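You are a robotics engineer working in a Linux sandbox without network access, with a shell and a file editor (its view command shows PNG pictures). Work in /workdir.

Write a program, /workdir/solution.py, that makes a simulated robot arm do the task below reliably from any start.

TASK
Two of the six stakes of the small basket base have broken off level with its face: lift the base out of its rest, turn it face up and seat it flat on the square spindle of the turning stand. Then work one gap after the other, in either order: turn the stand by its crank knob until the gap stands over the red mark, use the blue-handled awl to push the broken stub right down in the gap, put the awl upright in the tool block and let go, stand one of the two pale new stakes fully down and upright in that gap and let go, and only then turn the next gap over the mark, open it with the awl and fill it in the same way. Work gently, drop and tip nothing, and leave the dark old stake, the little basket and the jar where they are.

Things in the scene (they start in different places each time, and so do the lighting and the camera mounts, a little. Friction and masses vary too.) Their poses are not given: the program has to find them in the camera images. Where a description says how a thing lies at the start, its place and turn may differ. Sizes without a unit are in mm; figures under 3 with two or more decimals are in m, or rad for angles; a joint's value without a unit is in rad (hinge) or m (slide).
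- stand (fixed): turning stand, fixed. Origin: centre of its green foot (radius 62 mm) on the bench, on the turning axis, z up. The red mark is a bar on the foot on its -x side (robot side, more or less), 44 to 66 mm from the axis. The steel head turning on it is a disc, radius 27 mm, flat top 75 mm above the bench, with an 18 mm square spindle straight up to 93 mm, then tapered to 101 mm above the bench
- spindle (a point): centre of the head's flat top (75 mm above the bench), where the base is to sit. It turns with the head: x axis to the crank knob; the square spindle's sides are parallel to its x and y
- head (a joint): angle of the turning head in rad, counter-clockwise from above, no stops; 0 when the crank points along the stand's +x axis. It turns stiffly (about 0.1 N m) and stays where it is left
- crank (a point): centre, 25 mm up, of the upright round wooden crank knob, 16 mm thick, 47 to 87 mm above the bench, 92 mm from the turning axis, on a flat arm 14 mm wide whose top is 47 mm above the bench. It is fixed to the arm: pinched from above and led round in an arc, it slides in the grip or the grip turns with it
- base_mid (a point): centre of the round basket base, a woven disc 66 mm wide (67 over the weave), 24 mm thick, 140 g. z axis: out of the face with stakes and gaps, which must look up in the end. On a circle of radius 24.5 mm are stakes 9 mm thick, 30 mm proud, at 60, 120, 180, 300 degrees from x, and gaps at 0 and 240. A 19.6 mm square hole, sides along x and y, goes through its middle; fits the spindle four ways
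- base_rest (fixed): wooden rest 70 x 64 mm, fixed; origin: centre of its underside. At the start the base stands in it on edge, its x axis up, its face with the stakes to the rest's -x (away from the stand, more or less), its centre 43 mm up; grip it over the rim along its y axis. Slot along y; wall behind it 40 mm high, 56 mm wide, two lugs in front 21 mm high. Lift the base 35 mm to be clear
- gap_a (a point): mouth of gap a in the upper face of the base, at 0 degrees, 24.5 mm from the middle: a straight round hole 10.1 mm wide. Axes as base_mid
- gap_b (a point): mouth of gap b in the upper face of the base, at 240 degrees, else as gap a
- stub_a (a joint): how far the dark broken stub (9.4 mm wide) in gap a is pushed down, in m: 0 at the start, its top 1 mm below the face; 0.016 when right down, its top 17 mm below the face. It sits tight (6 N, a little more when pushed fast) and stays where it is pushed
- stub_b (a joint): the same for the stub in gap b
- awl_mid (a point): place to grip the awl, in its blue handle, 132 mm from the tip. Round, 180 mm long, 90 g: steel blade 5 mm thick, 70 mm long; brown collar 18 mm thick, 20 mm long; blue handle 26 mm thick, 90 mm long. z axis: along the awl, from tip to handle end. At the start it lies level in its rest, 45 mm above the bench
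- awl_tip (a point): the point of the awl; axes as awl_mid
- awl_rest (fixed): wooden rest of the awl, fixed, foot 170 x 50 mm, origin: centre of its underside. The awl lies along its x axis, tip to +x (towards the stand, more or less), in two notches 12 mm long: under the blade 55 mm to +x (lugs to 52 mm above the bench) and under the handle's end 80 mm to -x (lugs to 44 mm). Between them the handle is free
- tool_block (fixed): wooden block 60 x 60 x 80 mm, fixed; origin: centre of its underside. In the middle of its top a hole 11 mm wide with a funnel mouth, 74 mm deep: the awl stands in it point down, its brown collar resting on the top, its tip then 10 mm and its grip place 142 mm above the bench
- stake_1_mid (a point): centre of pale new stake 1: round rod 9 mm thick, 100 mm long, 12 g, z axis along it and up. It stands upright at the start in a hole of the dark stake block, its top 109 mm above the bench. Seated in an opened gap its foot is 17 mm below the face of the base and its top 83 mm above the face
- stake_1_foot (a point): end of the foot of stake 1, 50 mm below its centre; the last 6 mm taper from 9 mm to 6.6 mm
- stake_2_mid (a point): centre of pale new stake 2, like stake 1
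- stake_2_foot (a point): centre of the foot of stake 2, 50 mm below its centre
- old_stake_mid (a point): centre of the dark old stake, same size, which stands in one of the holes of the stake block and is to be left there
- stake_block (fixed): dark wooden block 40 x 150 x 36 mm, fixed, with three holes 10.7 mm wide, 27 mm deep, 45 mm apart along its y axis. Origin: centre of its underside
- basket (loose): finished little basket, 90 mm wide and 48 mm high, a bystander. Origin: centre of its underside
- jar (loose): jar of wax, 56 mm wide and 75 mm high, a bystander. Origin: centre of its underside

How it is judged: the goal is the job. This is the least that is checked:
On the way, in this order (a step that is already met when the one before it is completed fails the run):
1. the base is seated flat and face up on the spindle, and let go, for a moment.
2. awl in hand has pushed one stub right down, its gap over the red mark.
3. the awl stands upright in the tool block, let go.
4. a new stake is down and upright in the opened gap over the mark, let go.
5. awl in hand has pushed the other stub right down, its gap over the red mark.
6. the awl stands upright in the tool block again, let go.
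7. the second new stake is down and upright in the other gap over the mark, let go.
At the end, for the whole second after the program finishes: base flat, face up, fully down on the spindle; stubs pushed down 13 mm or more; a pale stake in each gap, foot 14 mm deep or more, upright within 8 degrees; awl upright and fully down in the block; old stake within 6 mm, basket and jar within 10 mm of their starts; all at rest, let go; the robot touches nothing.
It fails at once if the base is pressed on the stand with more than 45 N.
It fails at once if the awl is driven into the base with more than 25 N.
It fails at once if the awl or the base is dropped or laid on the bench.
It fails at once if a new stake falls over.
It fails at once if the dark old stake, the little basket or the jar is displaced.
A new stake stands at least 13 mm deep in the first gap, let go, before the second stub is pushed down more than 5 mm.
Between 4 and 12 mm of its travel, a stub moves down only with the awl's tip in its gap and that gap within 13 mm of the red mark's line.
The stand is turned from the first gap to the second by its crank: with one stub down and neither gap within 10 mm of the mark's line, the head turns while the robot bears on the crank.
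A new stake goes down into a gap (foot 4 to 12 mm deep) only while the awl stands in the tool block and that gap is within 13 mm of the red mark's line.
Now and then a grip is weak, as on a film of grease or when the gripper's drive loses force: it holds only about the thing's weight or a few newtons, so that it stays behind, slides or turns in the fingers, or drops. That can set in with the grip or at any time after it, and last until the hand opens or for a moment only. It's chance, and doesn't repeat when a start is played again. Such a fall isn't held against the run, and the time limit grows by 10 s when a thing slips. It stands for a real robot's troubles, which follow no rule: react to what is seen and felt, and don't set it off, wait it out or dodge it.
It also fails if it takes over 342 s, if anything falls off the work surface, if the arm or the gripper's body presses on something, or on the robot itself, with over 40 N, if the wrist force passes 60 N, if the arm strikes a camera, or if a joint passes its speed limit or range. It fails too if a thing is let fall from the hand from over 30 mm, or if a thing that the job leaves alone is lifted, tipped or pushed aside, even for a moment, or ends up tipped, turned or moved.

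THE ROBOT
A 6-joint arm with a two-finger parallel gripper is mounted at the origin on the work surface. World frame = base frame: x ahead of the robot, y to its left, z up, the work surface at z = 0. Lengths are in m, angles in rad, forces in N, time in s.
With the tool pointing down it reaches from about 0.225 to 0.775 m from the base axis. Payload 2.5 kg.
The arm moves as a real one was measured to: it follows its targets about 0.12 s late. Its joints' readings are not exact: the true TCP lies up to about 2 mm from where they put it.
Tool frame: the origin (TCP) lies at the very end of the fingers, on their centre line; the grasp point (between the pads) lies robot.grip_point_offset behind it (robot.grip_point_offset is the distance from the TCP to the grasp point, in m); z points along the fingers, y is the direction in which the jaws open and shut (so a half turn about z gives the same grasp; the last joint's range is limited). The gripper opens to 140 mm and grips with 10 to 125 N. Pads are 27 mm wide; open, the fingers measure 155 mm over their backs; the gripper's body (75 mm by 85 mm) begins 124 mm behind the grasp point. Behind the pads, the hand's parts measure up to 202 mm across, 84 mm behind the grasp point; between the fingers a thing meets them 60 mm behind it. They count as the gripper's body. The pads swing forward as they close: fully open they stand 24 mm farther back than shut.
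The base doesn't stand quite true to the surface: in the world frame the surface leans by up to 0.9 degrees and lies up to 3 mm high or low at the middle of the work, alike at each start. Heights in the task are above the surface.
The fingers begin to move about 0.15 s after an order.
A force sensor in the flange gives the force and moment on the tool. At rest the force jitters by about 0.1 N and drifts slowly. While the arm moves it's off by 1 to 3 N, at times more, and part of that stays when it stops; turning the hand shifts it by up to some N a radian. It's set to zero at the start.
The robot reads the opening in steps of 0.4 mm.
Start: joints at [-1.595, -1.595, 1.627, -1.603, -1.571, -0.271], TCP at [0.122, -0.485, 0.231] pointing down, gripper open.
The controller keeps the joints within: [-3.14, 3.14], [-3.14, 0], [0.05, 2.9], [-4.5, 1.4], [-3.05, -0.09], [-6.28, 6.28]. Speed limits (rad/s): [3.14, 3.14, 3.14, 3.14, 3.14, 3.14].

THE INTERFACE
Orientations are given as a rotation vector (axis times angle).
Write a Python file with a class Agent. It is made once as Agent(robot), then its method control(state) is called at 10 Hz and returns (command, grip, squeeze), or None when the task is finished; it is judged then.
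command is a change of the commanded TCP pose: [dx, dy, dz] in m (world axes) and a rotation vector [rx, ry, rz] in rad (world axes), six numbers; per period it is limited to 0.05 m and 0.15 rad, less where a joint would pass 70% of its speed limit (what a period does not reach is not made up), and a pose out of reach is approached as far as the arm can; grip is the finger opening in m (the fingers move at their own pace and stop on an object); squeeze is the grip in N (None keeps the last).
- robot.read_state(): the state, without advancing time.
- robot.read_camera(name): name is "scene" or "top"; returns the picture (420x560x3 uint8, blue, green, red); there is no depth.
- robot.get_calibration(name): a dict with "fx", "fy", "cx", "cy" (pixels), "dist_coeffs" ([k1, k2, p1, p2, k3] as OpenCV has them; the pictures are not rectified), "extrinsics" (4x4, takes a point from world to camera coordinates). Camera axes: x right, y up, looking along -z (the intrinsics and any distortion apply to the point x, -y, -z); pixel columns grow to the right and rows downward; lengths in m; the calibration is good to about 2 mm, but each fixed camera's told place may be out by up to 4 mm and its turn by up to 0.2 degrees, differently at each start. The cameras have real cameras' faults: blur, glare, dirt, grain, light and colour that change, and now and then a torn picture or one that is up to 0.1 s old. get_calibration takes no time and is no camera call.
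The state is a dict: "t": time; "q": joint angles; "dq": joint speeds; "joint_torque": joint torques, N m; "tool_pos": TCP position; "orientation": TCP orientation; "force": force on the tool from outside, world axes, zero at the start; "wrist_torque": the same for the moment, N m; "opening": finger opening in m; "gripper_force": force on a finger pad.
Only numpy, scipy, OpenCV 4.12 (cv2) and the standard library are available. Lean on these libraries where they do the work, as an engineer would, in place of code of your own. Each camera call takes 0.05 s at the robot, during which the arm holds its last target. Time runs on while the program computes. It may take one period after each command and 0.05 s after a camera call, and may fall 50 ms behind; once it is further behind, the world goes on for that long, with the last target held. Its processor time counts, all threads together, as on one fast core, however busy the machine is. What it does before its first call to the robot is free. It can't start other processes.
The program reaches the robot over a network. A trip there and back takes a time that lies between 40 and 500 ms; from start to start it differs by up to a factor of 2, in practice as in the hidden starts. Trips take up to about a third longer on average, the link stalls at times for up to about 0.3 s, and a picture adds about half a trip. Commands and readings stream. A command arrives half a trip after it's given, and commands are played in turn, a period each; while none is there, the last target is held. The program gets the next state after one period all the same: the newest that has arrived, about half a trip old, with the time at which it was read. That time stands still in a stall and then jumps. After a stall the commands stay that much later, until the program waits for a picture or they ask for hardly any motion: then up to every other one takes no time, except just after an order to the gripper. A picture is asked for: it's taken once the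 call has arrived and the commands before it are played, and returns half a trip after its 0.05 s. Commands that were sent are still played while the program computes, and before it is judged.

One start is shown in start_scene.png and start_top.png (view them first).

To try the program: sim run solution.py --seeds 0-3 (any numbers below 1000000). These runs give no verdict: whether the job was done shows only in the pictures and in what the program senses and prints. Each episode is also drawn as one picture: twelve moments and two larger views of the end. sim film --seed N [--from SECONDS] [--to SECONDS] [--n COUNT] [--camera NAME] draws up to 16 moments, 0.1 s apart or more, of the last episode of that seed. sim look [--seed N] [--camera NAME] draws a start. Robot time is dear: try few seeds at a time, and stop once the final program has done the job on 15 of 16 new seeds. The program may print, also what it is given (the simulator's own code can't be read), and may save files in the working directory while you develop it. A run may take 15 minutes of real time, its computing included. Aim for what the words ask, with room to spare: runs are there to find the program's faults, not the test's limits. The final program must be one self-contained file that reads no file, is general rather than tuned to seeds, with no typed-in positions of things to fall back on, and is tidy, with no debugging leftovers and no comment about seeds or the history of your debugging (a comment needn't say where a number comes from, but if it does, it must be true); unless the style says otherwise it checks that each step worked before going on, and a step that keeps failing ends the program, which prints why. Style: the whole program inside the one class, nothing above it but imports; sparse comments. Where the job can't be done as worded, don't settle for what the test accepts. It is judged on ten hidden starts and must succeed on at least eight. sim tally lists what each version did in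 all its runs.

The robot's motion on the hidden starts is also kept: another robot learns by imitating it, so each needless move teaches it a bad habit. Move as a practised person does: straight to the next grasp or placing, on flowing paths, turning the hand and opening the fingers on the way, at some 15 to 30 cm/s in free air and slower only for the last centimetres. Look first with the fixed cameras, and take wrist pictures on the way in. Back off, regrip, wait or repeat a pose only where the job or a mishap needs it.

View /workdir/start_scene.png

View /workdir/start_top.png

```bash
cd /workdir; ls -la; sim --help; sim run --help; sim look --help; sim film --help; nproc; python3 -V
```

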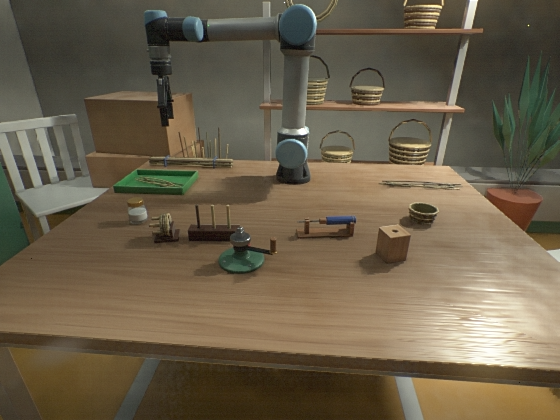

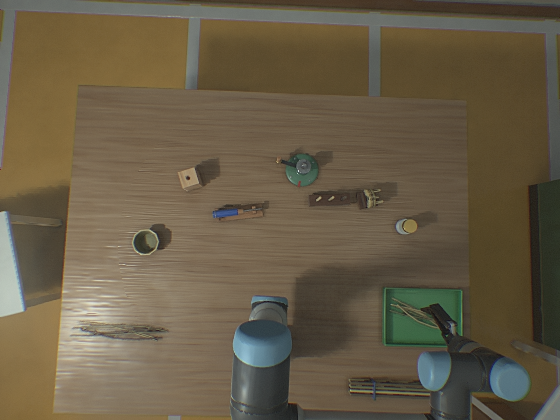

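```text
total 604
drwxr-xr-x  3 agent agent   4096 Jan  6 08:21 .
drwxr-xr-x 23 root  root    4096 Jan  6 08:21 ..
drwxr-xr-x  2 agent agent   4096 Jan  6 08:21 pics
-rw-r--r--  1 agent agent 312843 Jan  1  1970 start_scene.png
-rw-r--r--  1 agent agent 288344 Jan  1  1970 start_top.png
usage: sim [-h] {run,look,film,tally} ...

positional arguments:
  {run,look,film,tally}

options:
  -h, --help            show this help message and exit
usage: sim run [-h] [--seeds SEEDS] [--film] program

positional arguments:
  program

options:
  -h, --help     show this help message and exit
  --seeds SEEDS
  --film
usage: sim look [-h] [--seed SEED] [--camera CAMERA]

options:
  -h, --help       show this help message and exit
  --seed SEED
  --camera CAMERA
usage: sim film [-h] [--seed SEED] [--from START] [--to STOP] [--n N]
                [--camera CAMERA]

options:
  -h, --help       show this help message and exit
  --seed SEED
  --from START
  --to STOP
  --n N
  --camera CAMERA
4
Python 3.13.15
```

```bash
cd /workdir; mkdir -p data dev; cat > dev/grab.py <<'E'
import numpy as np, cv2, pickle, time, os
class Agent:
    def __init__(s, robot):
        s.r=robot
        st=robot.read_state()
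        d={'state':st,'cal':{},'img':{'scene':[],'top':[]},'t':[]}
        print([a for a in dir(robot) if not a.startswith('_')], robot.grip_point_offset)
        for n in ('scene','top'): d['cal'][n]=robot.get_calibration(n)
        for i in range(4):
            for n in ('scene','top'):
                d['img'][n].append(robot.read_camera(n)); d['t'].append(robot.read_state()['t'])
        print(d['t'])
        k=len(os.listdir('/workdir/data'))
        if k==0: print(st,d['cal'])
        pickle.dump(d,open('/workdir/data/s%d_%d.pkl'%(k,int(time.time()*1000)%100000),'wb'))
    def control(s,state): return None
E
sim run dev/grab.py --seeds 0-1; ls data pics; sim look --seed 0; ls pics
```

```text
seed 0: ran (3.06 s)
  peaks (forces smoothed over 0.04 s; joint_speed as a share of its limit): {'wrist_N': 0.04, 'joint_speed': 0.0}
  printed:
    ['IKError', 'get_calibration', 'grip_point_offset', 'read_camera', 'read_state'] 0.0188
    [0.1583, 0.375, 0.6, 0.825, 1.025, 1.225, 1.4583, 1.7]
seed 1: ran (3.08 s)
  peaks (forces smoothed over 0.04 s; joint_speed as a share of its limit): {'wrist_N': 0.04, 'joint_speed': 0.0}
  printed:
    ['IKError', 'get_calibration', 'grip_point_offset', 'read_camera', 'read_state'] 0.0188
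    [0.1583, 0.3833, 0.625, 0.8417, 1.0833, 1.2917, 1.5167, 1.725]
    {'t': 0.0, 'q': array([-1.595292, -1.594488,  1.6272  , -1.603512, -1.5708  , -0.271296]), 'dq': array([-0.00068334,  0.00027886, -0.00281442, -0.00012137,  0.00216945,
            0.00253028]), 'joint_torque': array([ -0.21761297, -21.94329718, -23.69616953,  -2.7190339 ,
             0.04816942,   0.05856006]), 'tool_pos': array([ 0.12215957, -0.48486107,  0.23119428]), 'orientation': array([ 2.47797631e+00, -1.93111510e+00, -1.20240536e-06]), 'force': array([0., 0., 0.]), 'wrist_torque': array([0.00450288, 0.00300175, 0.00169673]), 'gripper_force': 0.0, 'opening': 0.139875} {'scene': {'fx': 344.40875, 'fy': 343.95374999999996, 'cx': 277.53999999999996, 'cy': 210.83, 'dist_coeffs': array([-0.04968,  0.05976, -0.0006 ,  0.00123, -0.02101]), 'extrinsics': array([[-0.0245798 ,  0.99943622,  0.0228707 ,  0.00854391],
           [-0.44947809, -0.03148334,  0.89273638,  0.1695806 ],
           [ 0.89295312,  0.0116634 ,  0.44999854, -1.50768091],
           [ 0.        ,  0.        ,  0.        ,  1.        ]])}, 'top': {'fx': 360.6575, 'fy': 360.6575, 'cx': 279.5, 'cy': 209.5, 'dist_coeffs': array([-0.,  0.,  0.,  0.,  0.]), 'extrinsics': array([[-0.0201291 , -0.99965154, -0.01707699,  0.00203111],
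           [ 0.99330882, -0.02193835,  0.11338561, -0.514216  ],
           [-0.11372074, -0.01468038,  0.99340429, -1.28188019],
           [ 0.        ,  0.        ,  0.        ,  1.        ]])}}
2 run
data:
s0_37089.pkl
s1_37103.pkl

pics:
picture: /workdir/pics/look_1.png
look_1.png
```

```bash
cd /workdir; sim run dev/grab.py --seeds 2-11 | grep -v peaks | head -40; ls data; cat > dev/v.py <<'E'
import pickle,glob,cv2,numpy as np,sys
fs=sorted(glob.glob('data/s*.pkl'))
T=[];S=[]
for f in fs[:12]:
    d=pickle.load(open(f,'rb'))
    T.append(cv2.resize(np.mean(d['img']['top'],0).astype('u1')[110:290,110:450],None,fx=2,fy=2,interpolation=cv2.INTER_CUBIC))
    S.append(cv2.resize(np.mean(d['img']['scene'],0).astype('u1')[160:310,90:470],None,fx=2,fy=2,interpolation=cv2.INTER_CUBIC))
    for n in d['cal']:
        E=d['cal'][n]['extrinsics']; print(f,n,np.linalg.inv(E)[:3,3].round(3), round(d['cal'][n]['fx'],1),end=' ')
    print()
cv2.imwrite('pics/T.png',np.vstack([np.hstack(T[i:i+3]) for i in range(0,12,3)]))
cv2.imwrite('pics/S.png',np.vstack([np.hstack(S[i:i+3]) for i in range(0,12,3)]))
E
python3 dev/v.py; python3 -c "import cv2;print(cv2.imread('pics/look_1.png').shape)"; pip list 2>/dev/null
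```

View /workdir/pics/look_1.png

View /workdir/pics/T.png

View /workdir/pics/S.png

```text
seed 2: ran (2.98 s)
  printed:
    ['IKError', 'get_calibration', 'grip_point_offset', 'read_camera', 'read_state'] 0.0188
    [0.2417, 0.4167, 0.6333, 0.8333, 1.0333, 1.2333, 1.425, 1.6417]
seed 3: ran (2.88 s)
  printed:
    ['IKError', 'get_calibration', 'grip_point_offset', 'read_camera', 'read_state'] 0.0188
    [0.15, 0.3583, 0.5417, 0.7333, 0.9333, 1.1417, 1.3417, 1.5417]
seed 4: ran (3.1 s)
  printed:
    ['IKError', 'get_calibration', 'grip_point_offset', 'read_camera', 'read_state'] 0.0188
    [0.1667, 0.3917, 0.6083, 0.8167, 1.05, 1.275, 1.5, 1.75]
seed 5: ran (3.49 s)
  printed:
    ['IKError', 'get_calibration', 'grip_point_offset', 'read_camera', 'read_state'] 0.0188
    [0.1167, 0.5417, 0.7833, 1.0417, 1.3083, 1.575, 1.8333, 2.1167]
seed 6: ran (2.82 s)
  printed:
    ['IKError', 'get_calibration', 'grip_point_offset', 'read_camera', 'read_state'] 0.0188
    [0.1333, 0.2833, 0.45, 0.6333, 0.8083, 0.95, 1.3083, 1.475]
seed 7: ran (3.31 s)
  printed:
    ['IKError', 'get_calibration', 'grip_point_offset', 'read_camera', 'read_state'] 0.0188
    [0.1667, 0.4083, 0.6583, 0.8917, 1.1167, 1.4833, 1.725, 1.95]
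seed 8: ran (3.28 s)
  printed:
    ['IKError', 'get_calibration', 'grip_point_offset', 'read_camera', 'read_state'] 0.0188
    [0.2, 0.4417, 0.7083, 0.95, 1.1833, 1.4417, 1.6833, 1.9]
seed 9: ran (2.92 s)
  printed:
    ['IKError', 'get_calibration', 'grip_point_offset', 'read_camera', 'read_state'] 0.0188
    [0.1583, 0.3667, 0.55, 0.725, 0.9583, 1.1583, 1.3667, 1.575]
seed 10: ran (2.96 s)
  printed:
    ['IKError', 'get_calibration', 'grip_point_offset', 'read_camera', 'read_state'] 0.0188
    [0.15, 0.3333, 0.5167, 0.7333, 0.8917, 1.2, 1.3833, 1.6167]
seed 11: ran (3.37 s)
  printed:
    ['IKError', 'get_calibration', 'grip_point_offset', 'read_camera', 'read_state'] 0.0188
    [0.2, 0.45, 0.6917, 0.9667, 1.2083, 1.475, 1.7333, 1.9917]
s0_37089.pkl
s10_70277.pkl
s11_70733.pkl
s1_37103.pkl
s2_58486.pkl
s3_58515.pkl
s4_58557.pkl
s5_58724.pkl
s6_64832.pkl
s7_65152.pkl
s8_65166.pkl
s9_65404.pkl
data/s0_37089.pkl scene [1.423 0.014 0.527] 344.4 data/s0_37089.pkl top [ 0.365 -0.028  1.332] 360.7 
data/s10_70277.pkl scene [1.424 0.039 0.548] 344.4 data/s10_70277.pkl top [ 0.401 -0.036  1.342] 360.7 
data/s11_70733.pkl scene [1.416 0.052 0.55 ] 344.4 data/s11_70733.pkl top [ 0.372 -0.036  1.341] 360.7 
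data/s1_37103.pkl scene [1.421 0.036 0.564] 344.4 data/s1_37103.pkl top [ 0.38  -0.038  1.309] 360.7 
data/s2_58486.pkl scene [1.441 0.041 0.552] 344.4 data/s2_58486.pkl top [ 0.375 -0.01   1.335] 360.7 
data/s3_58515.pkl scene [1.439 0.025 0.552] 344.4 data/s3_58515.pkl top [ 0.388 -0.027  1.336] 360.7 
data/s4_58557.pkl scene [1.426 0.023 0.55 ] 344.4 data/s4_58557.pkl top [ 0.374 -0.015  1.323] 360.7 
data/s5_58724.pkl scene [1.437 0.05  0.551] 344.4 data/s5_58724.pkl top [ 0.366 -0.041  1.336] 360.7 
data/s6_64832.pkl scene [1.422 0.028 0.556] 344.4 data/s6_64832.pkl top [ 0.402 -0.042  1.324] 360.7 
data/s7_65152.pkl scene [1.453 0.034 0.526] 344.4 data/s7_65152.pkl top [ 0.396 -0.018  1.326] 360.7 
data/s8_65166.pkl scene [1.416 0.018 0.526] 344.4 data/s8_65166.pkl top [ 0.362 -0.036  1.315] 360.7 
data/s9_65404.pkl scene [1.43  0.042 0.537] 344.4 data/s9_65404.pkl top [ 0.373 -0.029  1.335] 360.7 
(420, 560, 3)
```

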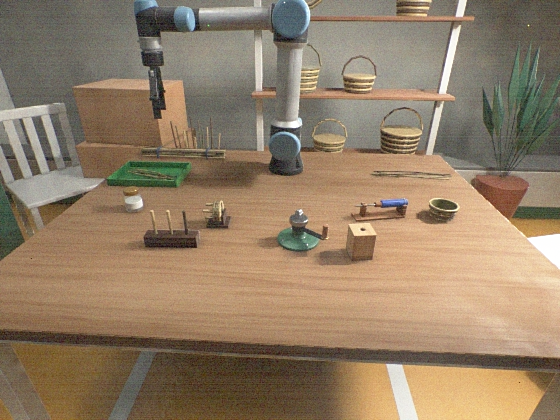

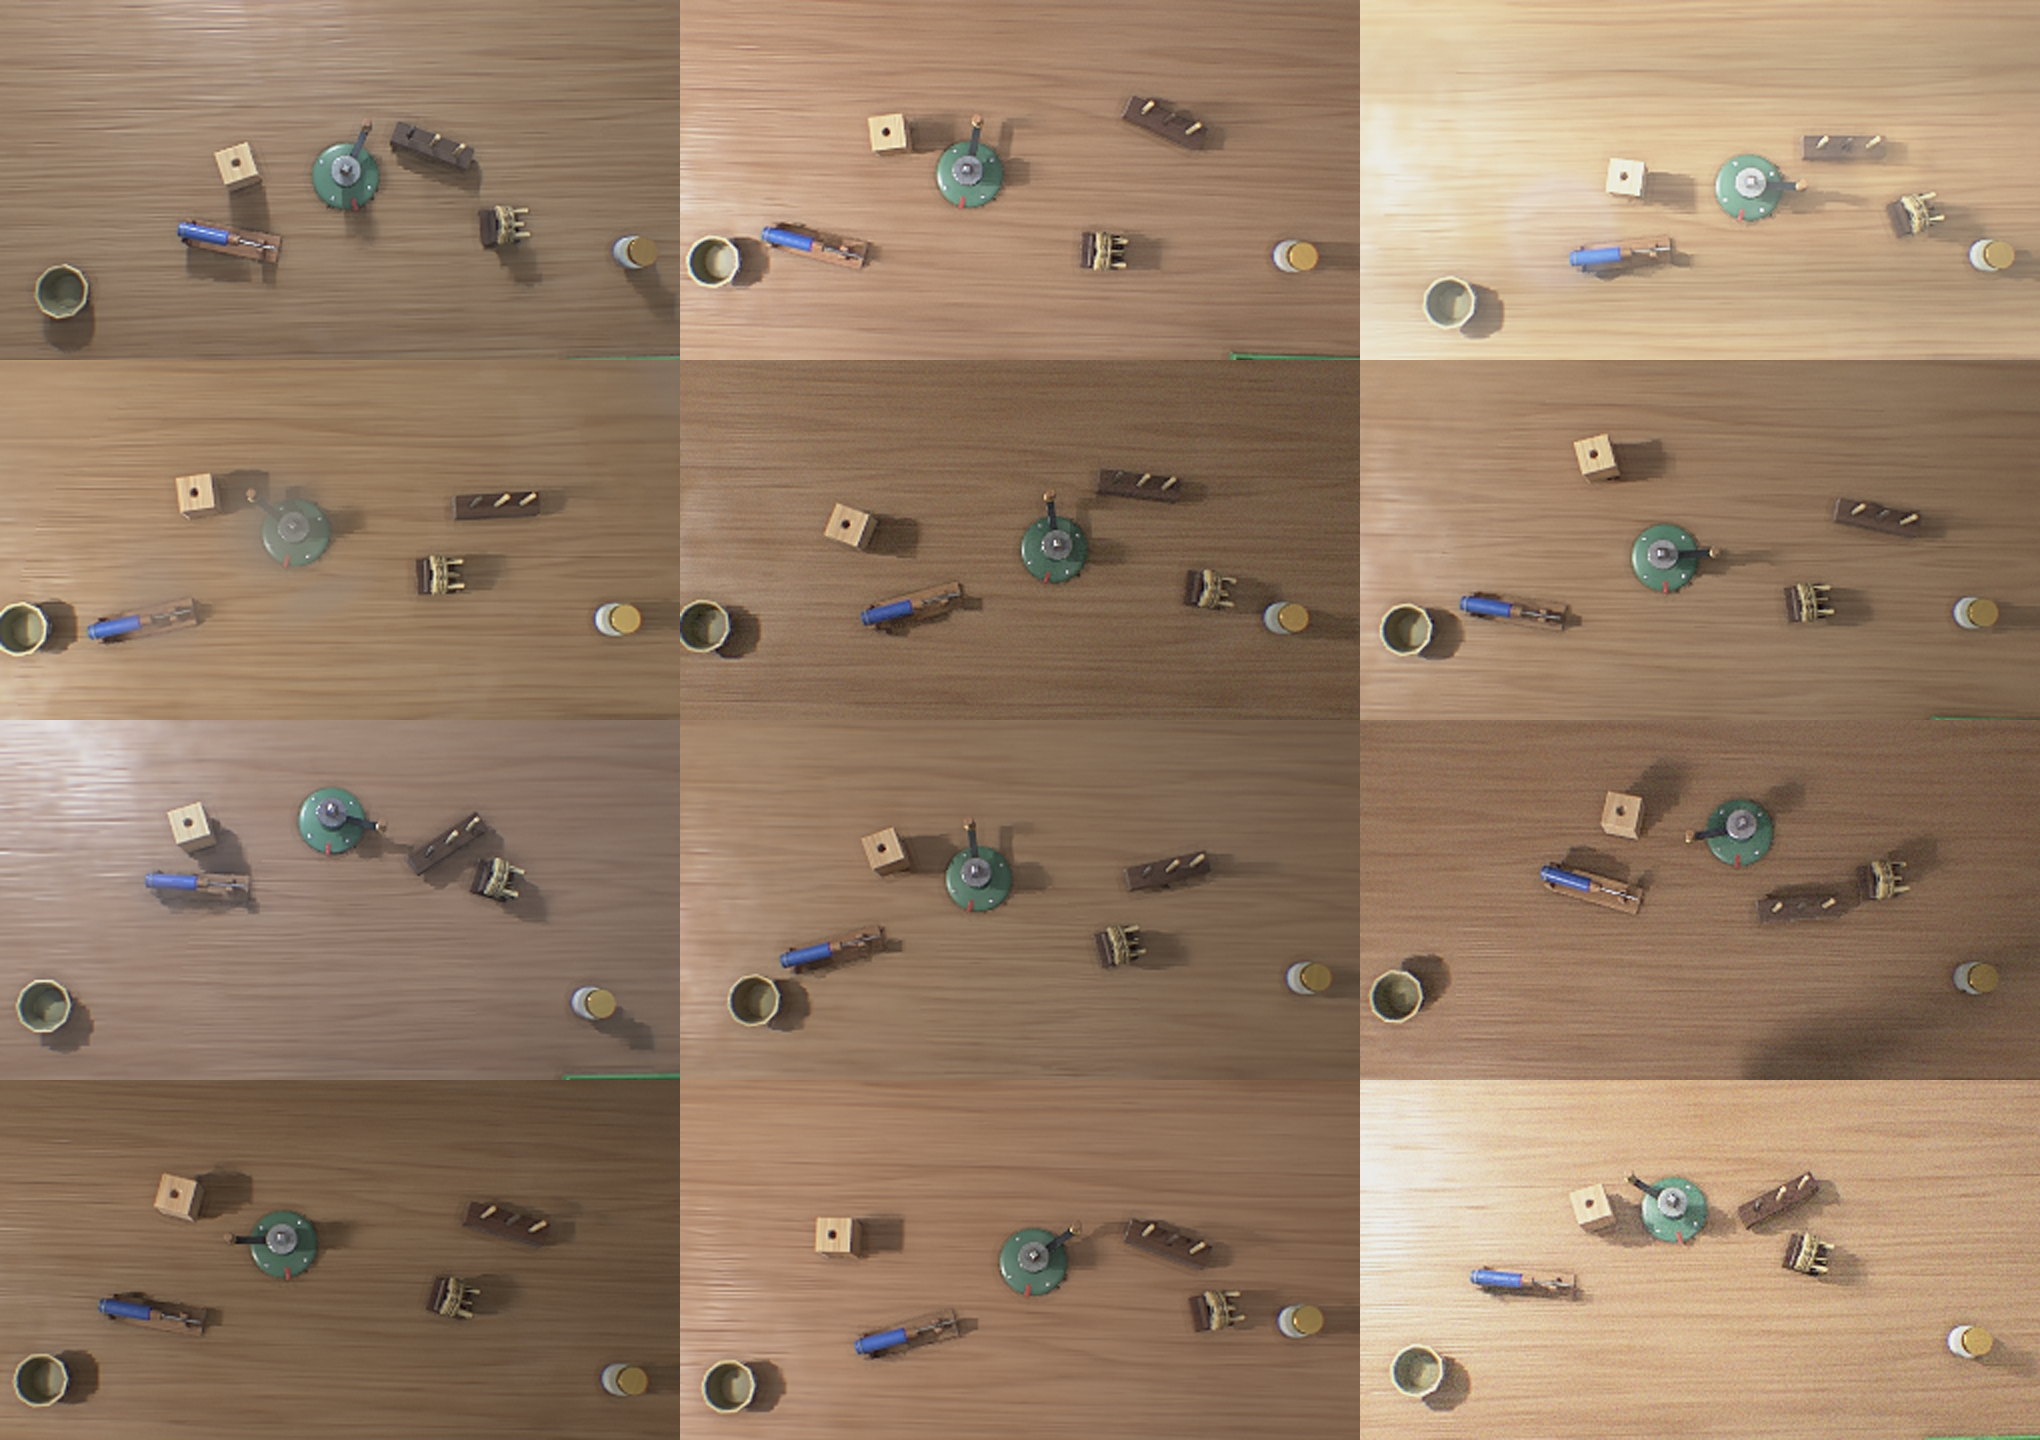

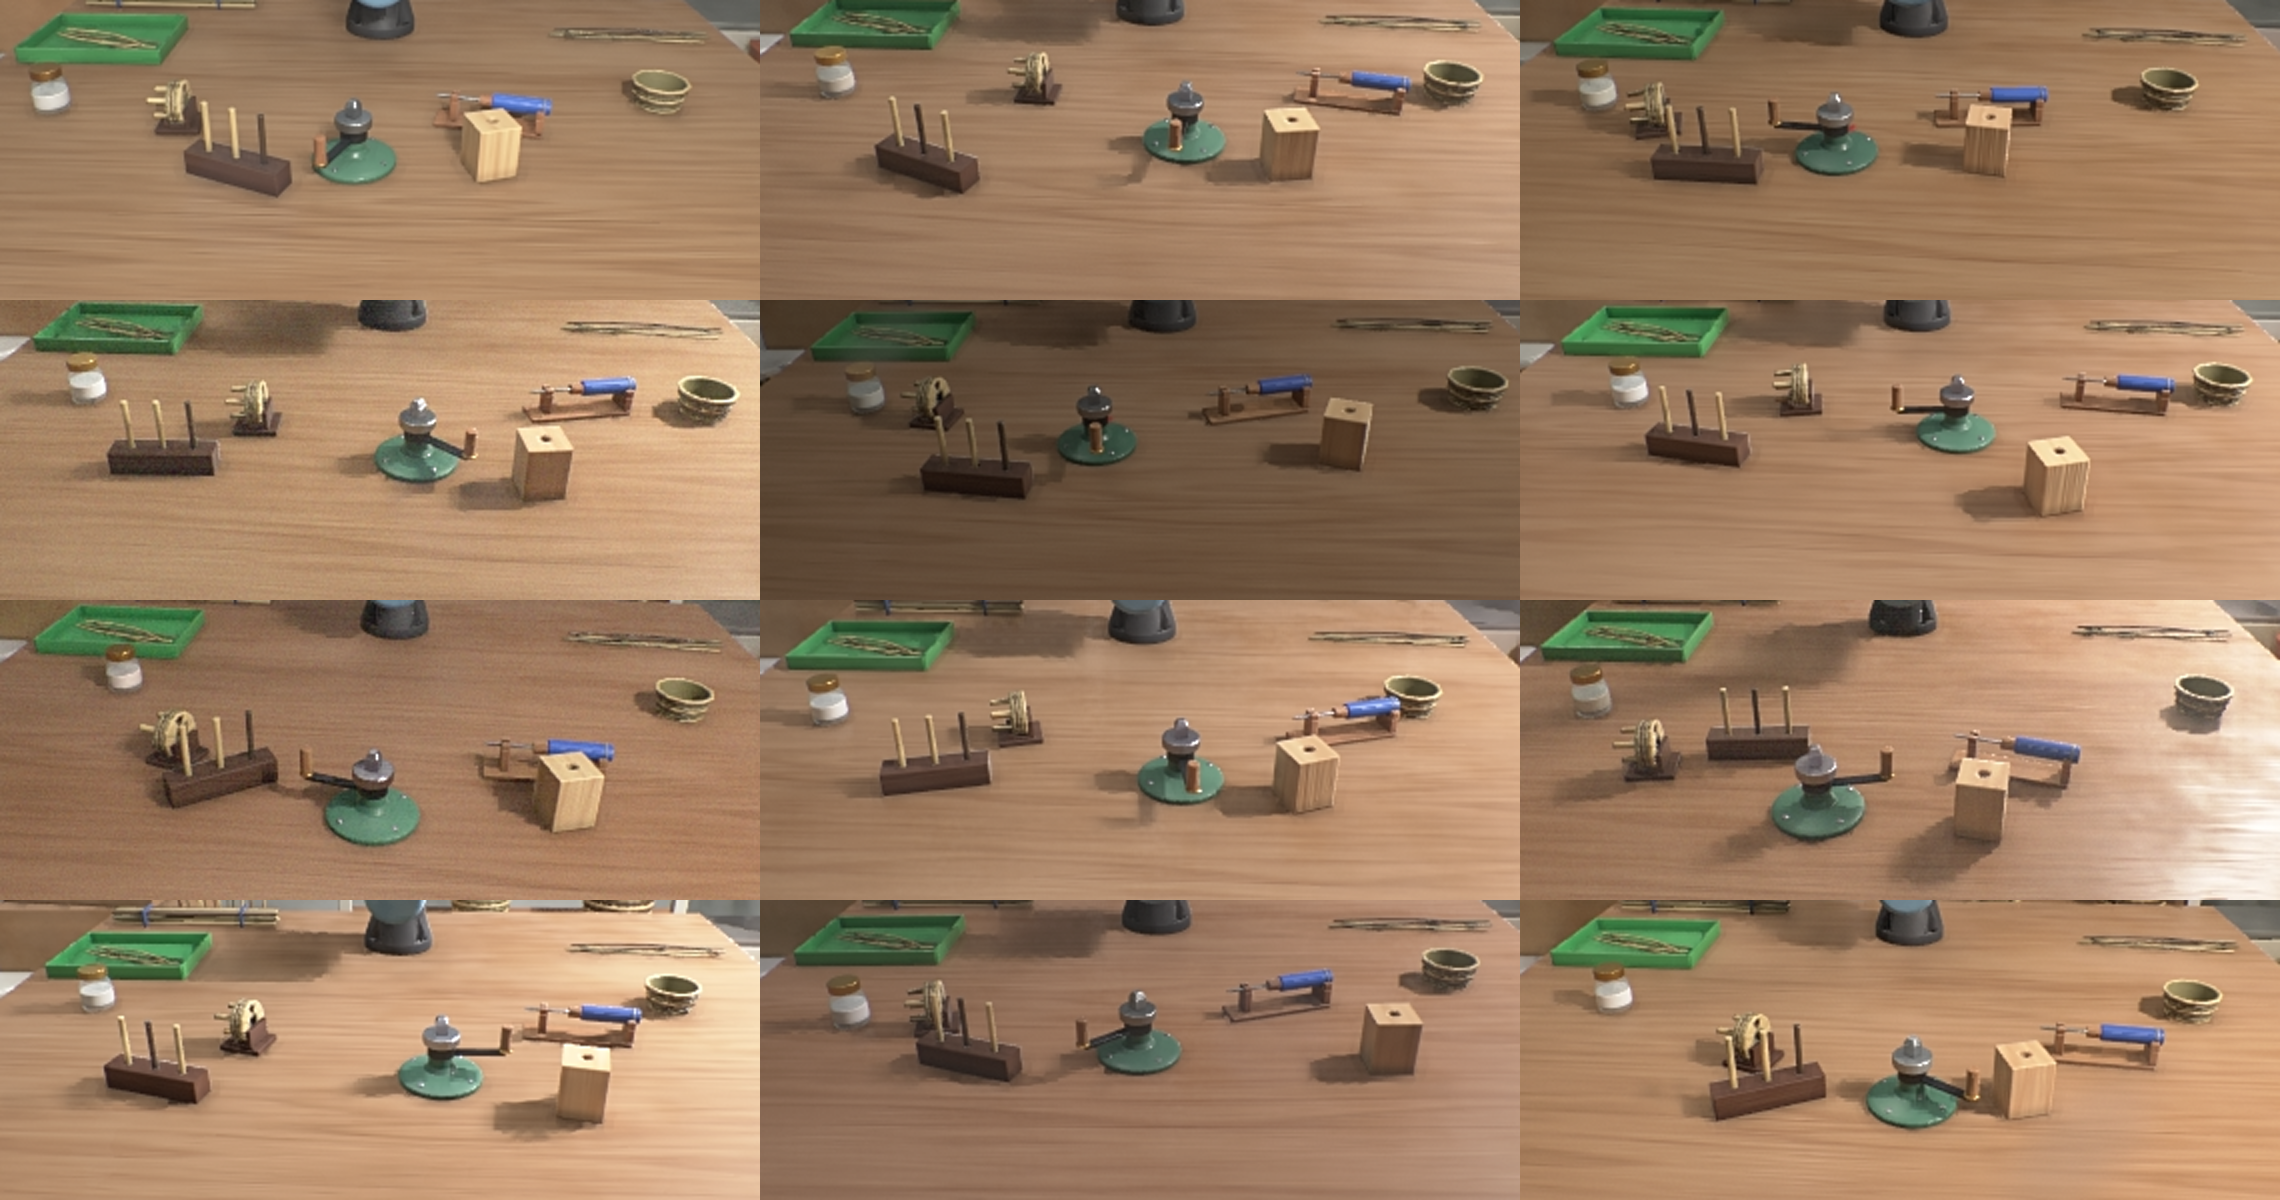

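```bash
cd /workdir; cat > dev/v2.py <<'E'
import pickle,glob,cv2,numpy as np,sys
fs=sorted(glob.glob('data/s*.pkl'))
d=pickle.load(open(fs[1],'rb'))
a=cv2.resize(np.mean(d['img']['top'],0).astype('u1')[145:255,140:390],None,fx=8,fy=8,interpolation=cv2.INTER_CUBIC)
b=cv2.resize(np.mean(d['img']['scene'],0).astype('u1')[175:265,140:390],None,fx=8,fy=8,interpolation=cv2.INTER_CUBIC)
b2=cv2.resize(np.mean(d['img']['scene'],0).astype('u1')[175:265,180:430],None,fx=8,fy=8,interpolation=cv2.INTER_CUBIC)
cv2.imwrite('pics/a.png',np.vstack([a,b]))
d=pickle.load(open(fs[5],'rb'))
a=cv2.resize(np.mean(d['img']['top'],0).astype('u1')[145:255,150:400],None,fx=8,fy=8,interpolation=cv2.INTER_CUBIC)
b=cv2.resize(np.mean(d['img']['scene'],0).astype('u1')[175:275,190:440],None,fx=8,fy=8,interpolation=cv2.INTER_CUBIC)
cv2.imwrite('pics/b.png',np.vstack([a,b]))
for f in fs:
  d=pickle.load(open(f,'rb'))
  for n in d['img']:
    I=np.array(d['img'][n],'f4')[:,150:280,120:440]; print(n,I.std(0).mean().round(1),I.mean((1,2,3)).round(1),[np.round(cv2.phaseCorrelate(I[0,...,1].copy(),i[...,1].copy())[0],2).tolist() for i in I[1:]])
E
python3 dev/v2.py
```

View /workdir/pics/a.png

View /workdir/pics/b.png

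```text
scene 3.2 [118.7 125.4 125.2 121.5] [[-0.0, 0.48], [-0.01, 0.49], [-0.01, 0.48]]
top 2.3 [122.8 118.4 117.4 117.4] [[-0.02, 0.5], [-0.01, 0.5], [-0.02, 0.51]]
scene 2.8 [125.3 122.4 119.  119. ] [[0.0, 0.5], [0.0, 0.5], [0.01, 0.5]]
top 9.7 [138.2 154.6 128.3 136.1] [[0.0, 0.49], [0.0, 0.49], [-0.02, 0.49]]
scene 0.7 [105.9 105.9 105.9 106.2] [[0.01, 0.51], [-0.0, 0.52], [-0.01, 0.5]]
top 13.5 [170.9 172.6 183.8 188.9] [[-0.01, 0.49], [-0.03, 0.51], [-0.04, 0.5]]
scene 8.7 [140.  133.6 138.5 134.8] [[0.04, 0.49], [0.03, 0.51], [0.04, 0.51]]
top 4.7 [129.3 128.  118.2 129.3] [[-0.01, 0.49], [-0.01, 0.47], [-0.01, 0.5]]
scene 1.4 [74.2 74.2 75.5 73.8] [[0.02, 0.49], [0.0, 0.51], [-0.0, 0.5]]
top 6.4 [ 99.   98.3  99.  108.4] [[0.02, 0.5], [0.02, 0.52], [-0.0, 0.51]]
scene 2.3 [125.6 124.2 123.2 127.9] [[-0.01, 0.5], [-0.0, 0.5], [-0.0, 0.5]]
top 7.2 [125.  125.7 108.8 124.8] [[0.0, 0.51], [-0.01, 0.49], [0.02, 0.5]]
scene 4.5 [112.8 111.6 112.  111.6] [[0.0, 0.5], [-0.02, 0.51], [-0.0, 0.5]]
top 3.6 [118.6 121.5 126.8 126.8] [[0.0, 0.5], [0.01, 0.5], [-0.0, 0.5]]
scene 4.9 [124.9 127.2 124.1 131.4] [[-0.0, 0.51], [0.0, 0.51], [-0.0, 0.51]]
top 7.4 [105.  105.9 121.6 105.6] [[-0.0, 0.5], [0.0, 0.5], [-0.02, 0.5]]
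scene 2.8 [133.2 134.  134.  130.4] [[-0.01, 0.52], [-0.0, 0.49], [-0.0, 0.5]]
top 13.2 [110.5 105.4  93.8 126.9] [[0.03, 0.54], [0.02, 0.49], [-0.08, 0.5]]
scene 0.6 [147.1 147.1 147.1 147.1] [[0.01, 0.5], [-0.0, 0.5], [0.01, 0.5]]
top 2.8 [94.2 94.3 89.2 93.7] [[0.0, 0.49], [0.02, 0.5], [0.01, 0.49]]
scene 0.8 [109.1 108.5 108.7 108.5] [[0.01, 0.51], [-0.01, 0.5], [0.0, 0.51]]
top 8.9 [125.6 121.6 103.  121.9] [[0.01, 0.51], [0.0, 0.49], [0.01, 0.5]]
scene 1.5 [130.8 131.1 128.7 129.4] [[0.0, 0.5], [0.01, 0.5], [0.0, 0.5]]
top 16.6 [195.3 166.  155.  165.7] [[0.04, 0.46], [-0.0, 0.5], [0.01, 0.49]]
```

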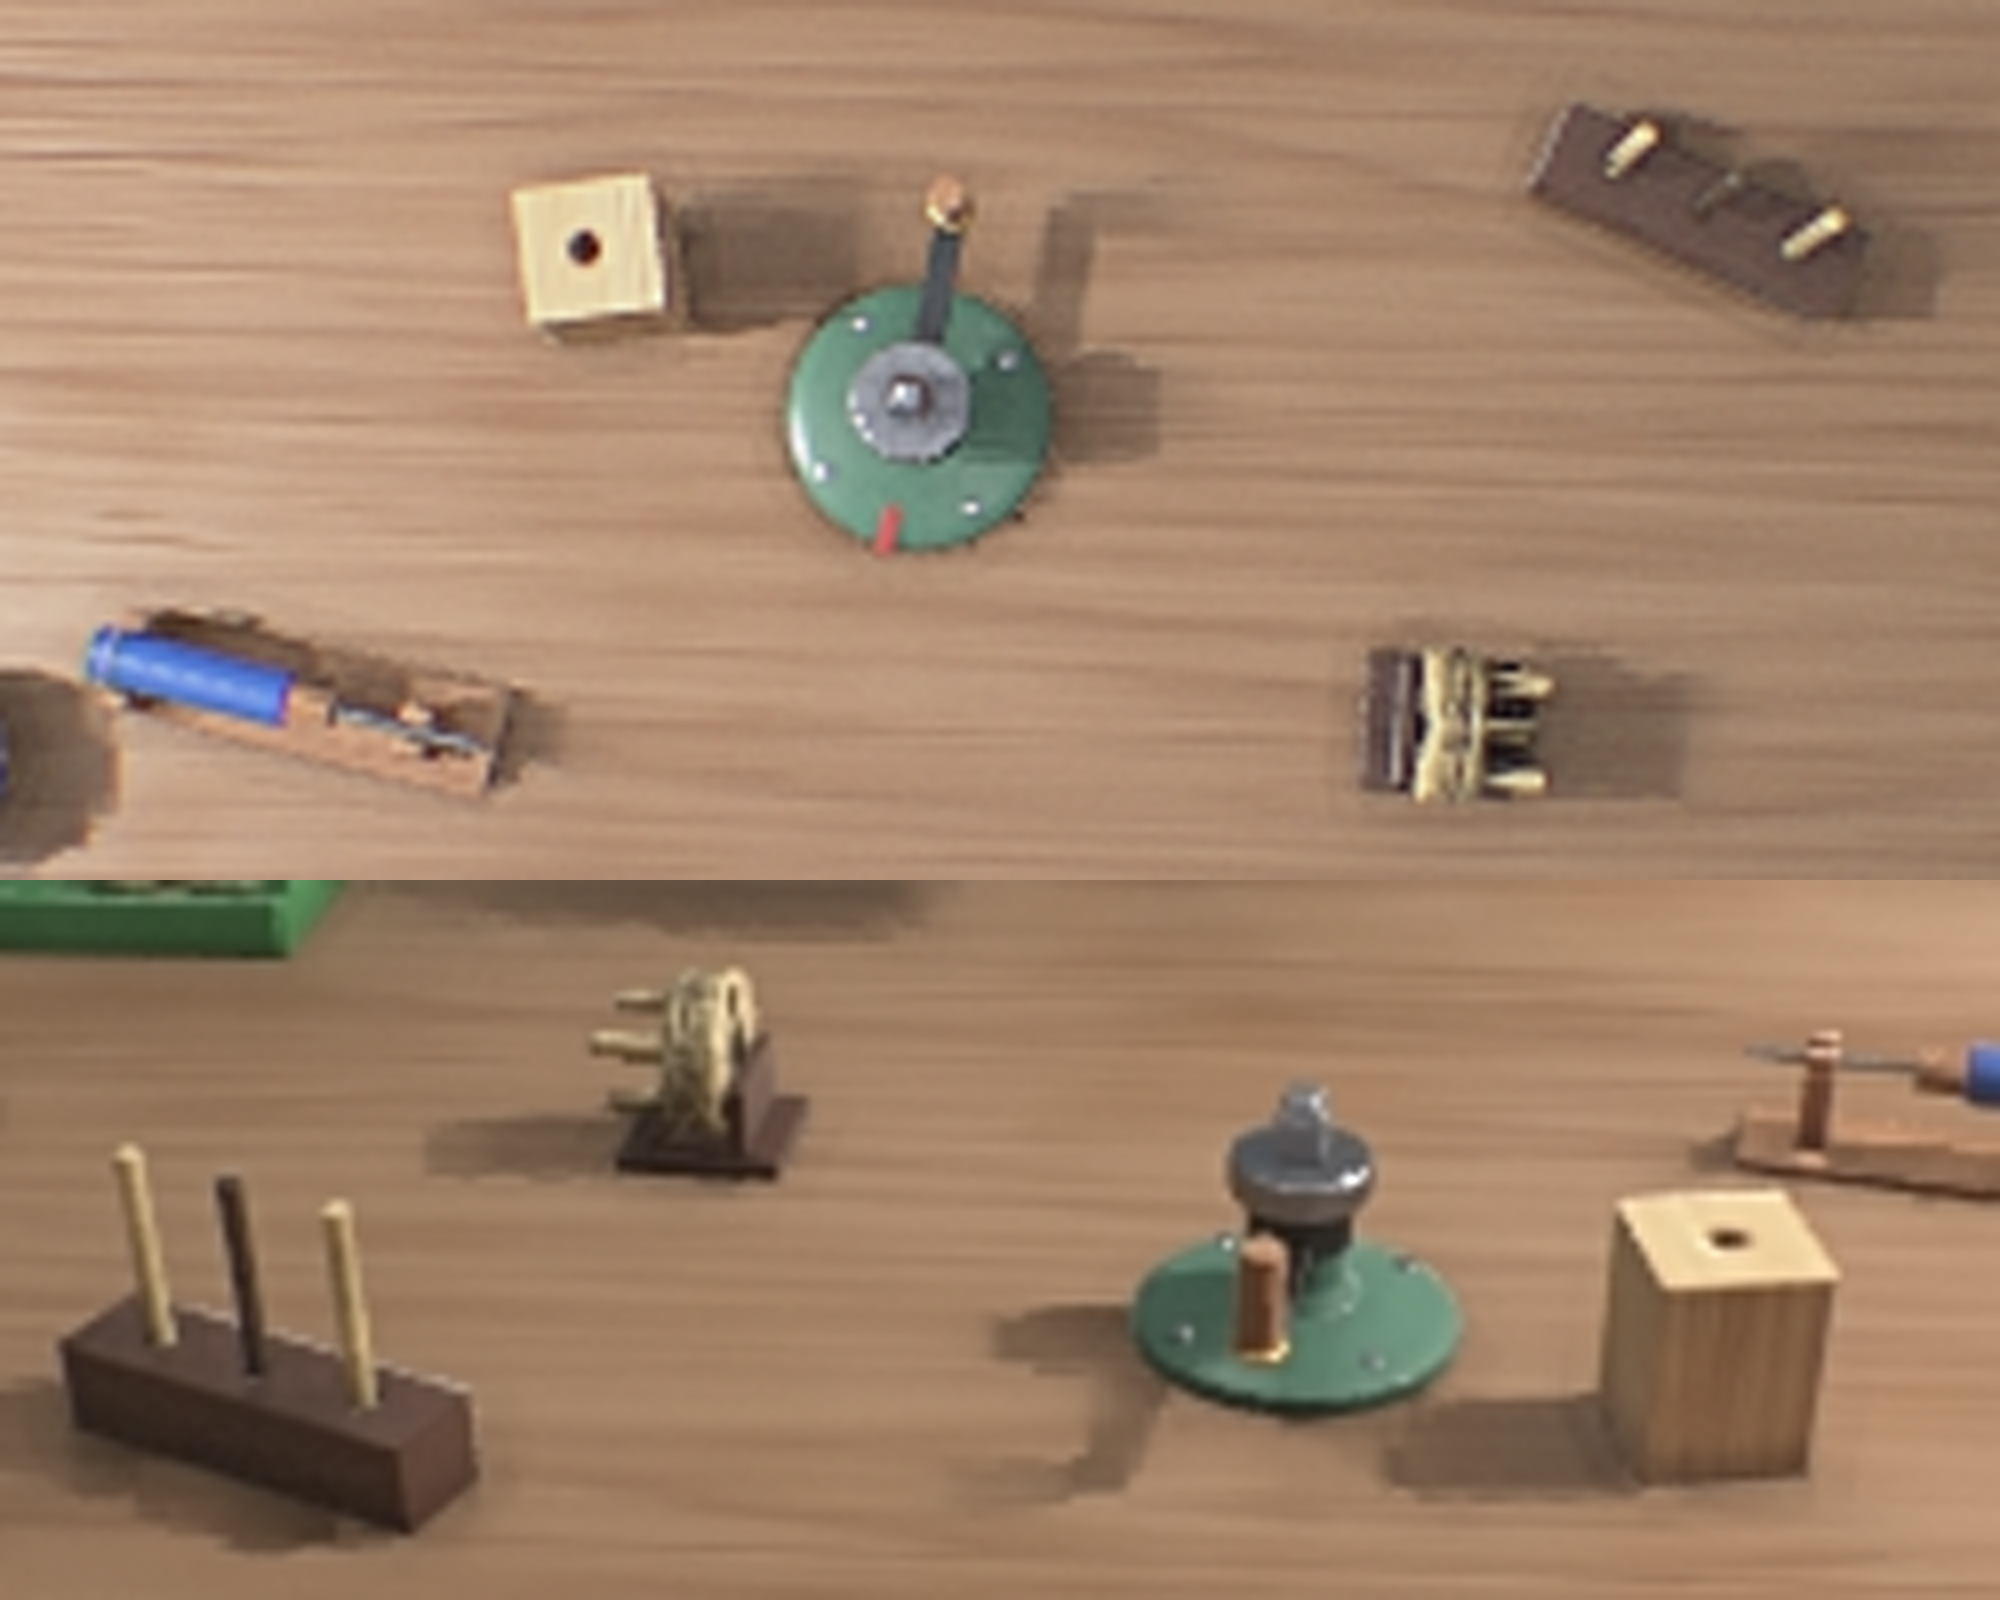

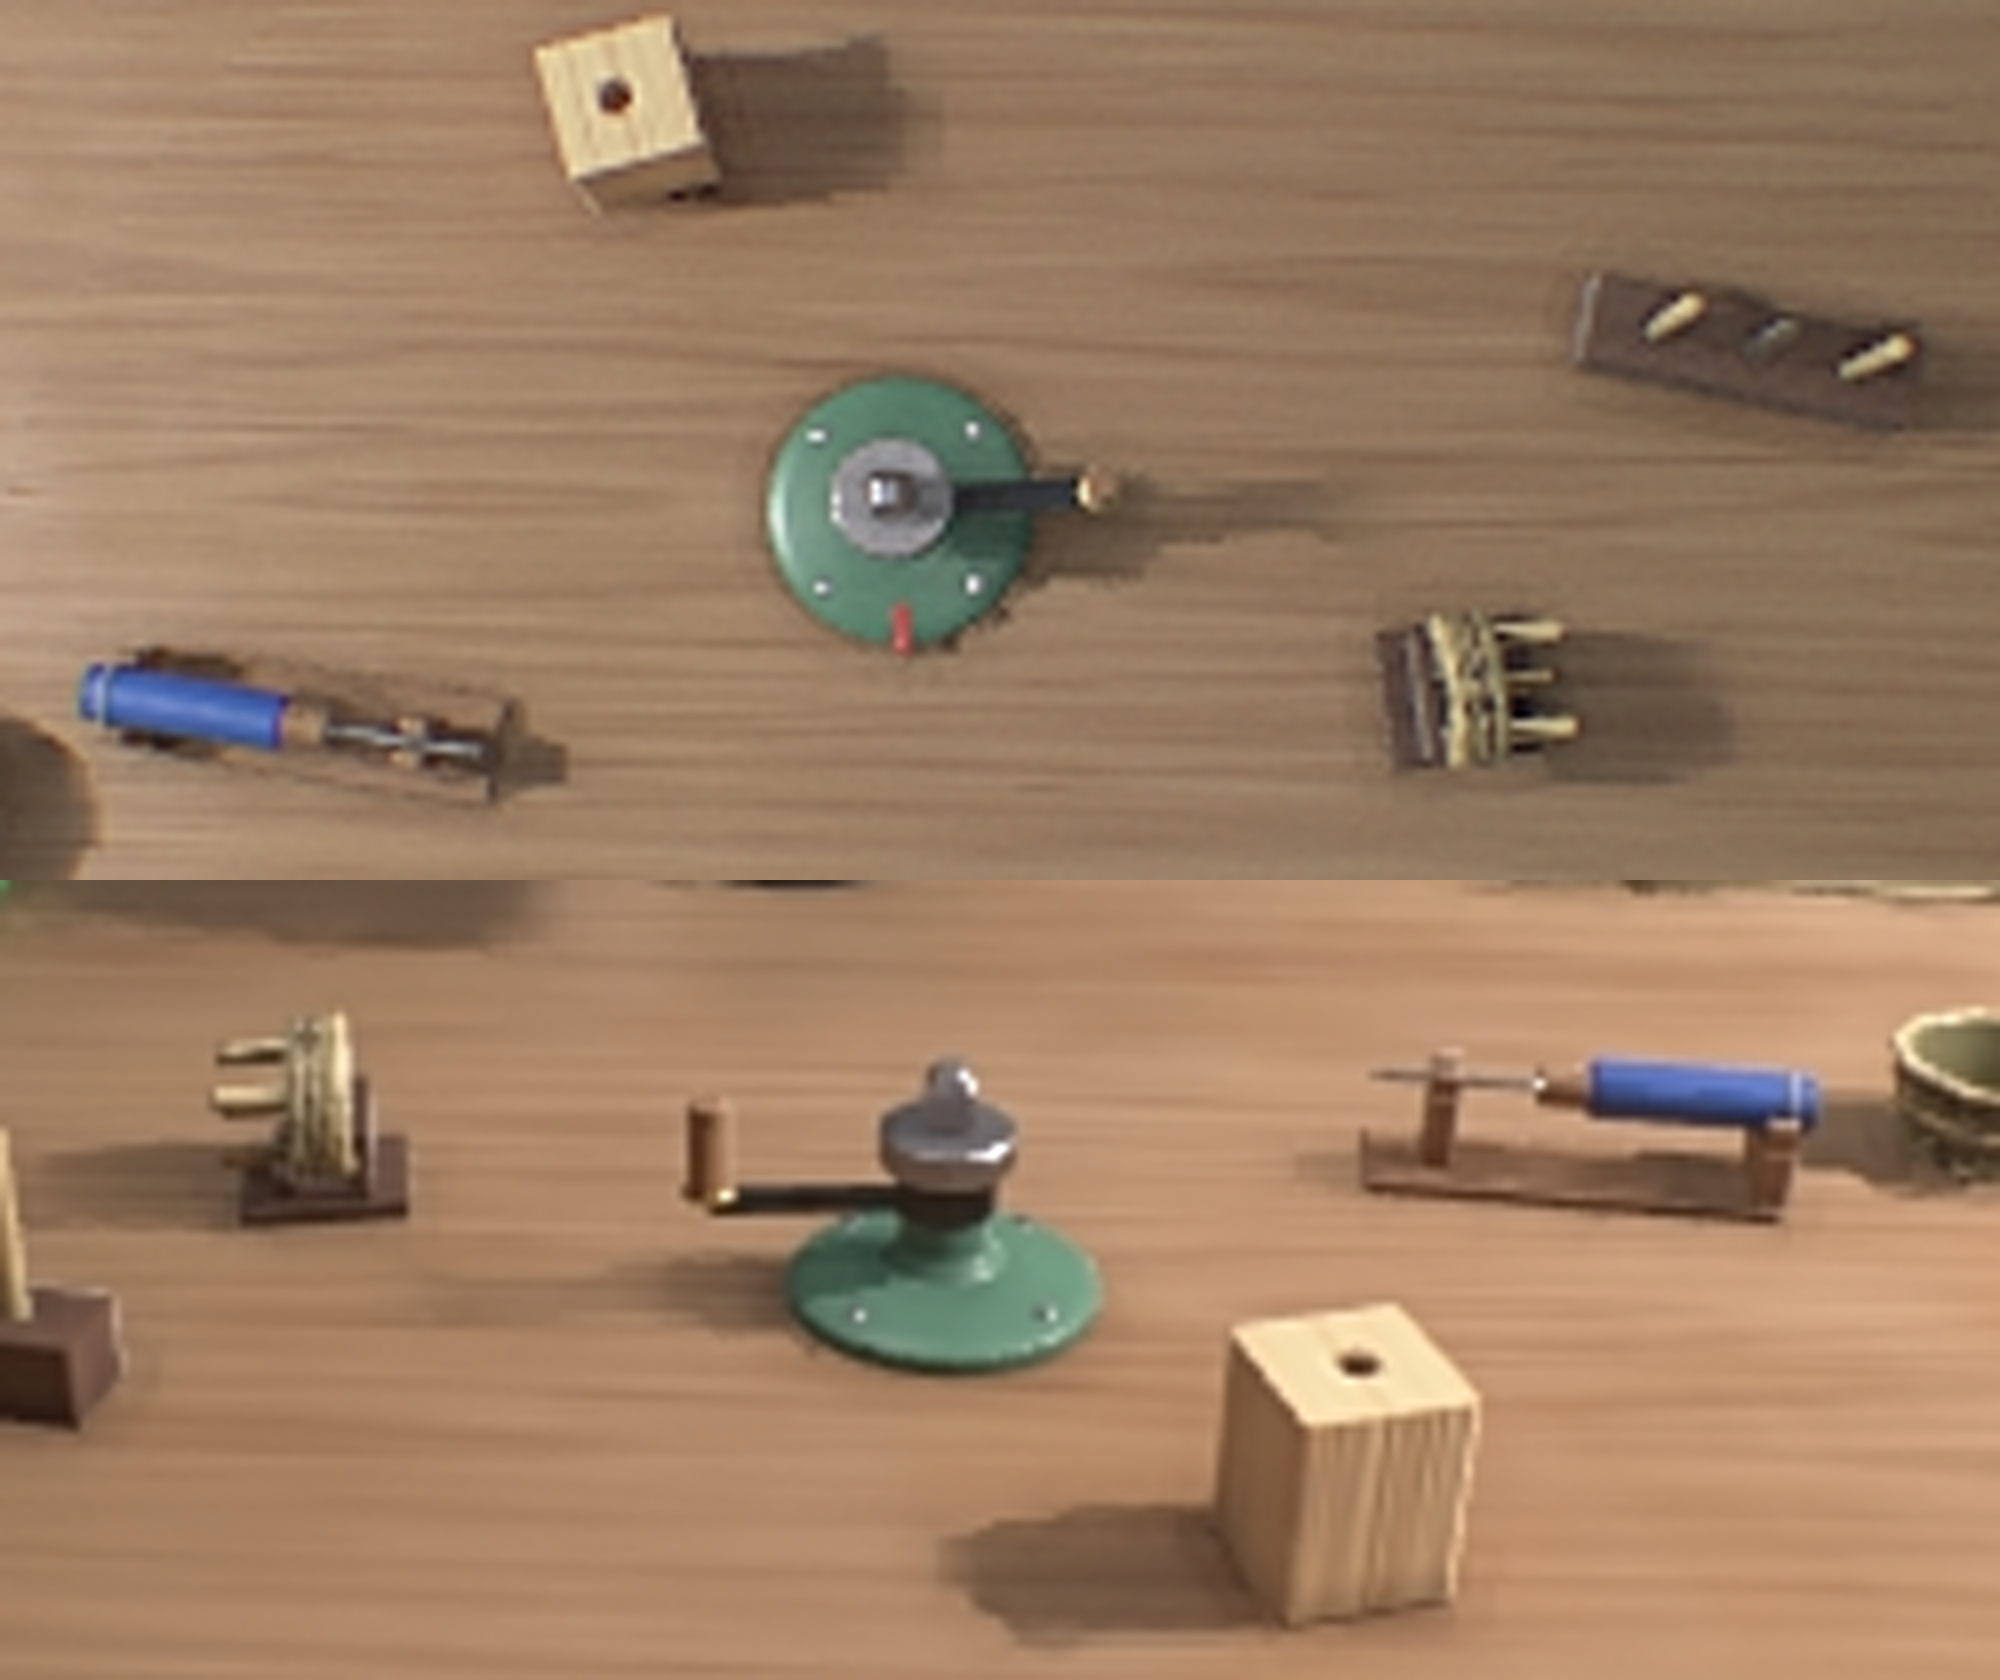

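```bash
cd /workdir; mkdir -p exp; cat > dev/e1.py <<'E'
import numpy as np, cv2, pickle, time, os
from scipy.spatial.transform import Rotation as Ro
class Agent:
    def __init__(s, robot):
        s.r=robot; st=robot.read_state(); s.st=st
        s.p=st['tool_pos'].copy(); s.R=Ro.from_rotvec(st['orientation']); s.g=0.14
        s.log=[]; s.pics=[]; s.gen=s.main(); s.tag=''
    def control(s,st):
        s.st=st
        try: p,R=next(s.gen)
        except StopIteration:
            pickle.dump(dict(log=s.log,pics=s.pics,cal={n:s.r.get_calibration(n) for n in('scene','top')}),open('/workdir/exp/e1_%d.pkl'%(time.time()*1000%1e6),'wb')); return None
        c=np.r_[p-s.p,(R*s.R.inv()).as_rotvec()]; s.p,s.R=p,R
        s.log.append((st,p.copy(),R.as_rotvec(),s.tag))
        return c,s.g,30
    def mv(s,p,R=None,v=.25):
        p=np.array(p,float);p0,R0=s.p,s.R; R=R0 if R is None else R
        w=(R*R0.inv()).as_rotvec(); n=int(max(np.linalg.norm(p-p0)/v,np.linalg.norm(w)/.9,.4)*15)
        for i in range(1,n+1):
            u=i/n;u=u*u*(3-2*u); yield p0+(p-p0)*u,Ro.from_rotvec(w*u)*R0
    def wait(s,n):
        for i in range(n): yield s.p,s.R
    def pic(s):
        yield from s.wait(4)
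        s.pics.append((s.r.read_camera('scene'),s.r.read_camera('top'),s.r.read_state()))
    def hand(s,az,tilt):
        return Ro.from_euler('z',az,degrees=True)*Ro.from_euler('y',tilt,degrees=True)*Ro.from_euler('y',np.pi)
    def touch(s,x,y,R=None):
        s.tag='mv'
        yield from s.mv([x,y,s.p[2]],R); yield from s.mv([x,y,.009]); yield from s.wait(5)
        f0=s.st['force'].copy(); s.tag='touch'
        while (s.st['force']-f0)[2]<4 and s.p[2]>-.012: yield s.p-[0,0,.0003],s.R
        yield from s.wait(6)
        print('touch',x,y,s.p[2].round(5),s.st['tool_pos'].round(5),(s.st['force']-f0).round(1))
        s.tag='up'
        for i in range(8): yield s.p+[0,0,.0003],s.R
        yield from s.mv([x,y,.16])
    def main(s):
        yield from s.pic()
        s.g=.09
        yield from s.mv([.45,-.3,.2],s.hand(-90,45)); yield from s.pic()
        s.g=.03
        yield from s.mv([.72,-.05,.3],s.hand(0,0)); yield from s.pic()
        yield from s.mv([.72,-.05,.3],s.hand(-90,0)); yield from s.pic()
        s.g=.09
        yield from s.mv([.72,-.05,.3],s.hand(-90,60)); yield from s.pic()
        s.g=.026
        yield from s.mv([.62,0,.2],s.hand(-90,45)); yield from s.pic()
        s.g=0
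        yield from s.mv([.62,0,.16],s.hand(-90,0)); yield from s.pic()
        for xy in [(.75,0),(.62,.38),(.33,.15),(.33,-.15),(.62,-.42)]:
            yield from s.touch(*xy)
E
sim run dev/e1.py --seeds 1-2; ls exp pics
```

```text
seed 1: ran (64.43 s)
  peaks (forces smoothed over 0.04 s; joint_speed as a share of its limit): {'wrist_N': 40.3, 'joint_speed': 0.61}
  printed:
    touch 0.75 0 0.0009 [ 0.75015 -0.       0.00195] [-5.4  0.7 12.1]
    touch 0.62 0.38 0.0063 [0.62015 0.38004 0.00735] [-6.2 -3.3 12. ]
    touch 0.33 0.15 0.0015 [0.33028 0.15002 0.00229] [-15.6  -2.2  35.7]
    touch 0.33 -0.15 -0.003 [ 0.3302  -0.15013 -0.00222] [-11.2  10.4  37.8]
    touch 0.62 -0.42 -0.0057 [ 0.62011 -0.42008 -0.00461] [-5.   3.3 11.3]
seed 2: ran (64.38 s)
  peaks (forces smoothed over 0.04 s; joint_speed as a share of its limit): {'wrist_N': 39.99, 'joint_speed': 0.61}
  printed:
    touch 0.75 0 0.0009 [ 7.5013e-01 -2.0000e-05  1.9500e-03] [-5.7  0.7 11.8]
    touch 0.62 0.38 0.006 [0.62017 0.38003 0.00729] [-6.2 -3.2 15. ]
    touch 0.33 0.15 0.0015 [0.33029 0.14998 0.00231] [-15.2  -2.4  34.5]
    touch 0.33 -0.15 -0.003 [ 0.33021 -0.15016 -0.0022 ] [-11.5  11.6  36.7]
    touch 0.62 -0.42 -0.0057 [ 0.62011 -0.42006 -0.00461] [-5.2  3.7 12.5]
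seed 1 drawn, picture: /workdir/pics/film_14_1.png
seed 2 drawn, picture: /workdir/pics/film_14_2.png
2 run
exp:
e1_944489.pkl
e1_944666.pkl

pics:
S.png
T.png
a.png
b.png
film_14_1.png
film_14_2.png
look_1.png
```

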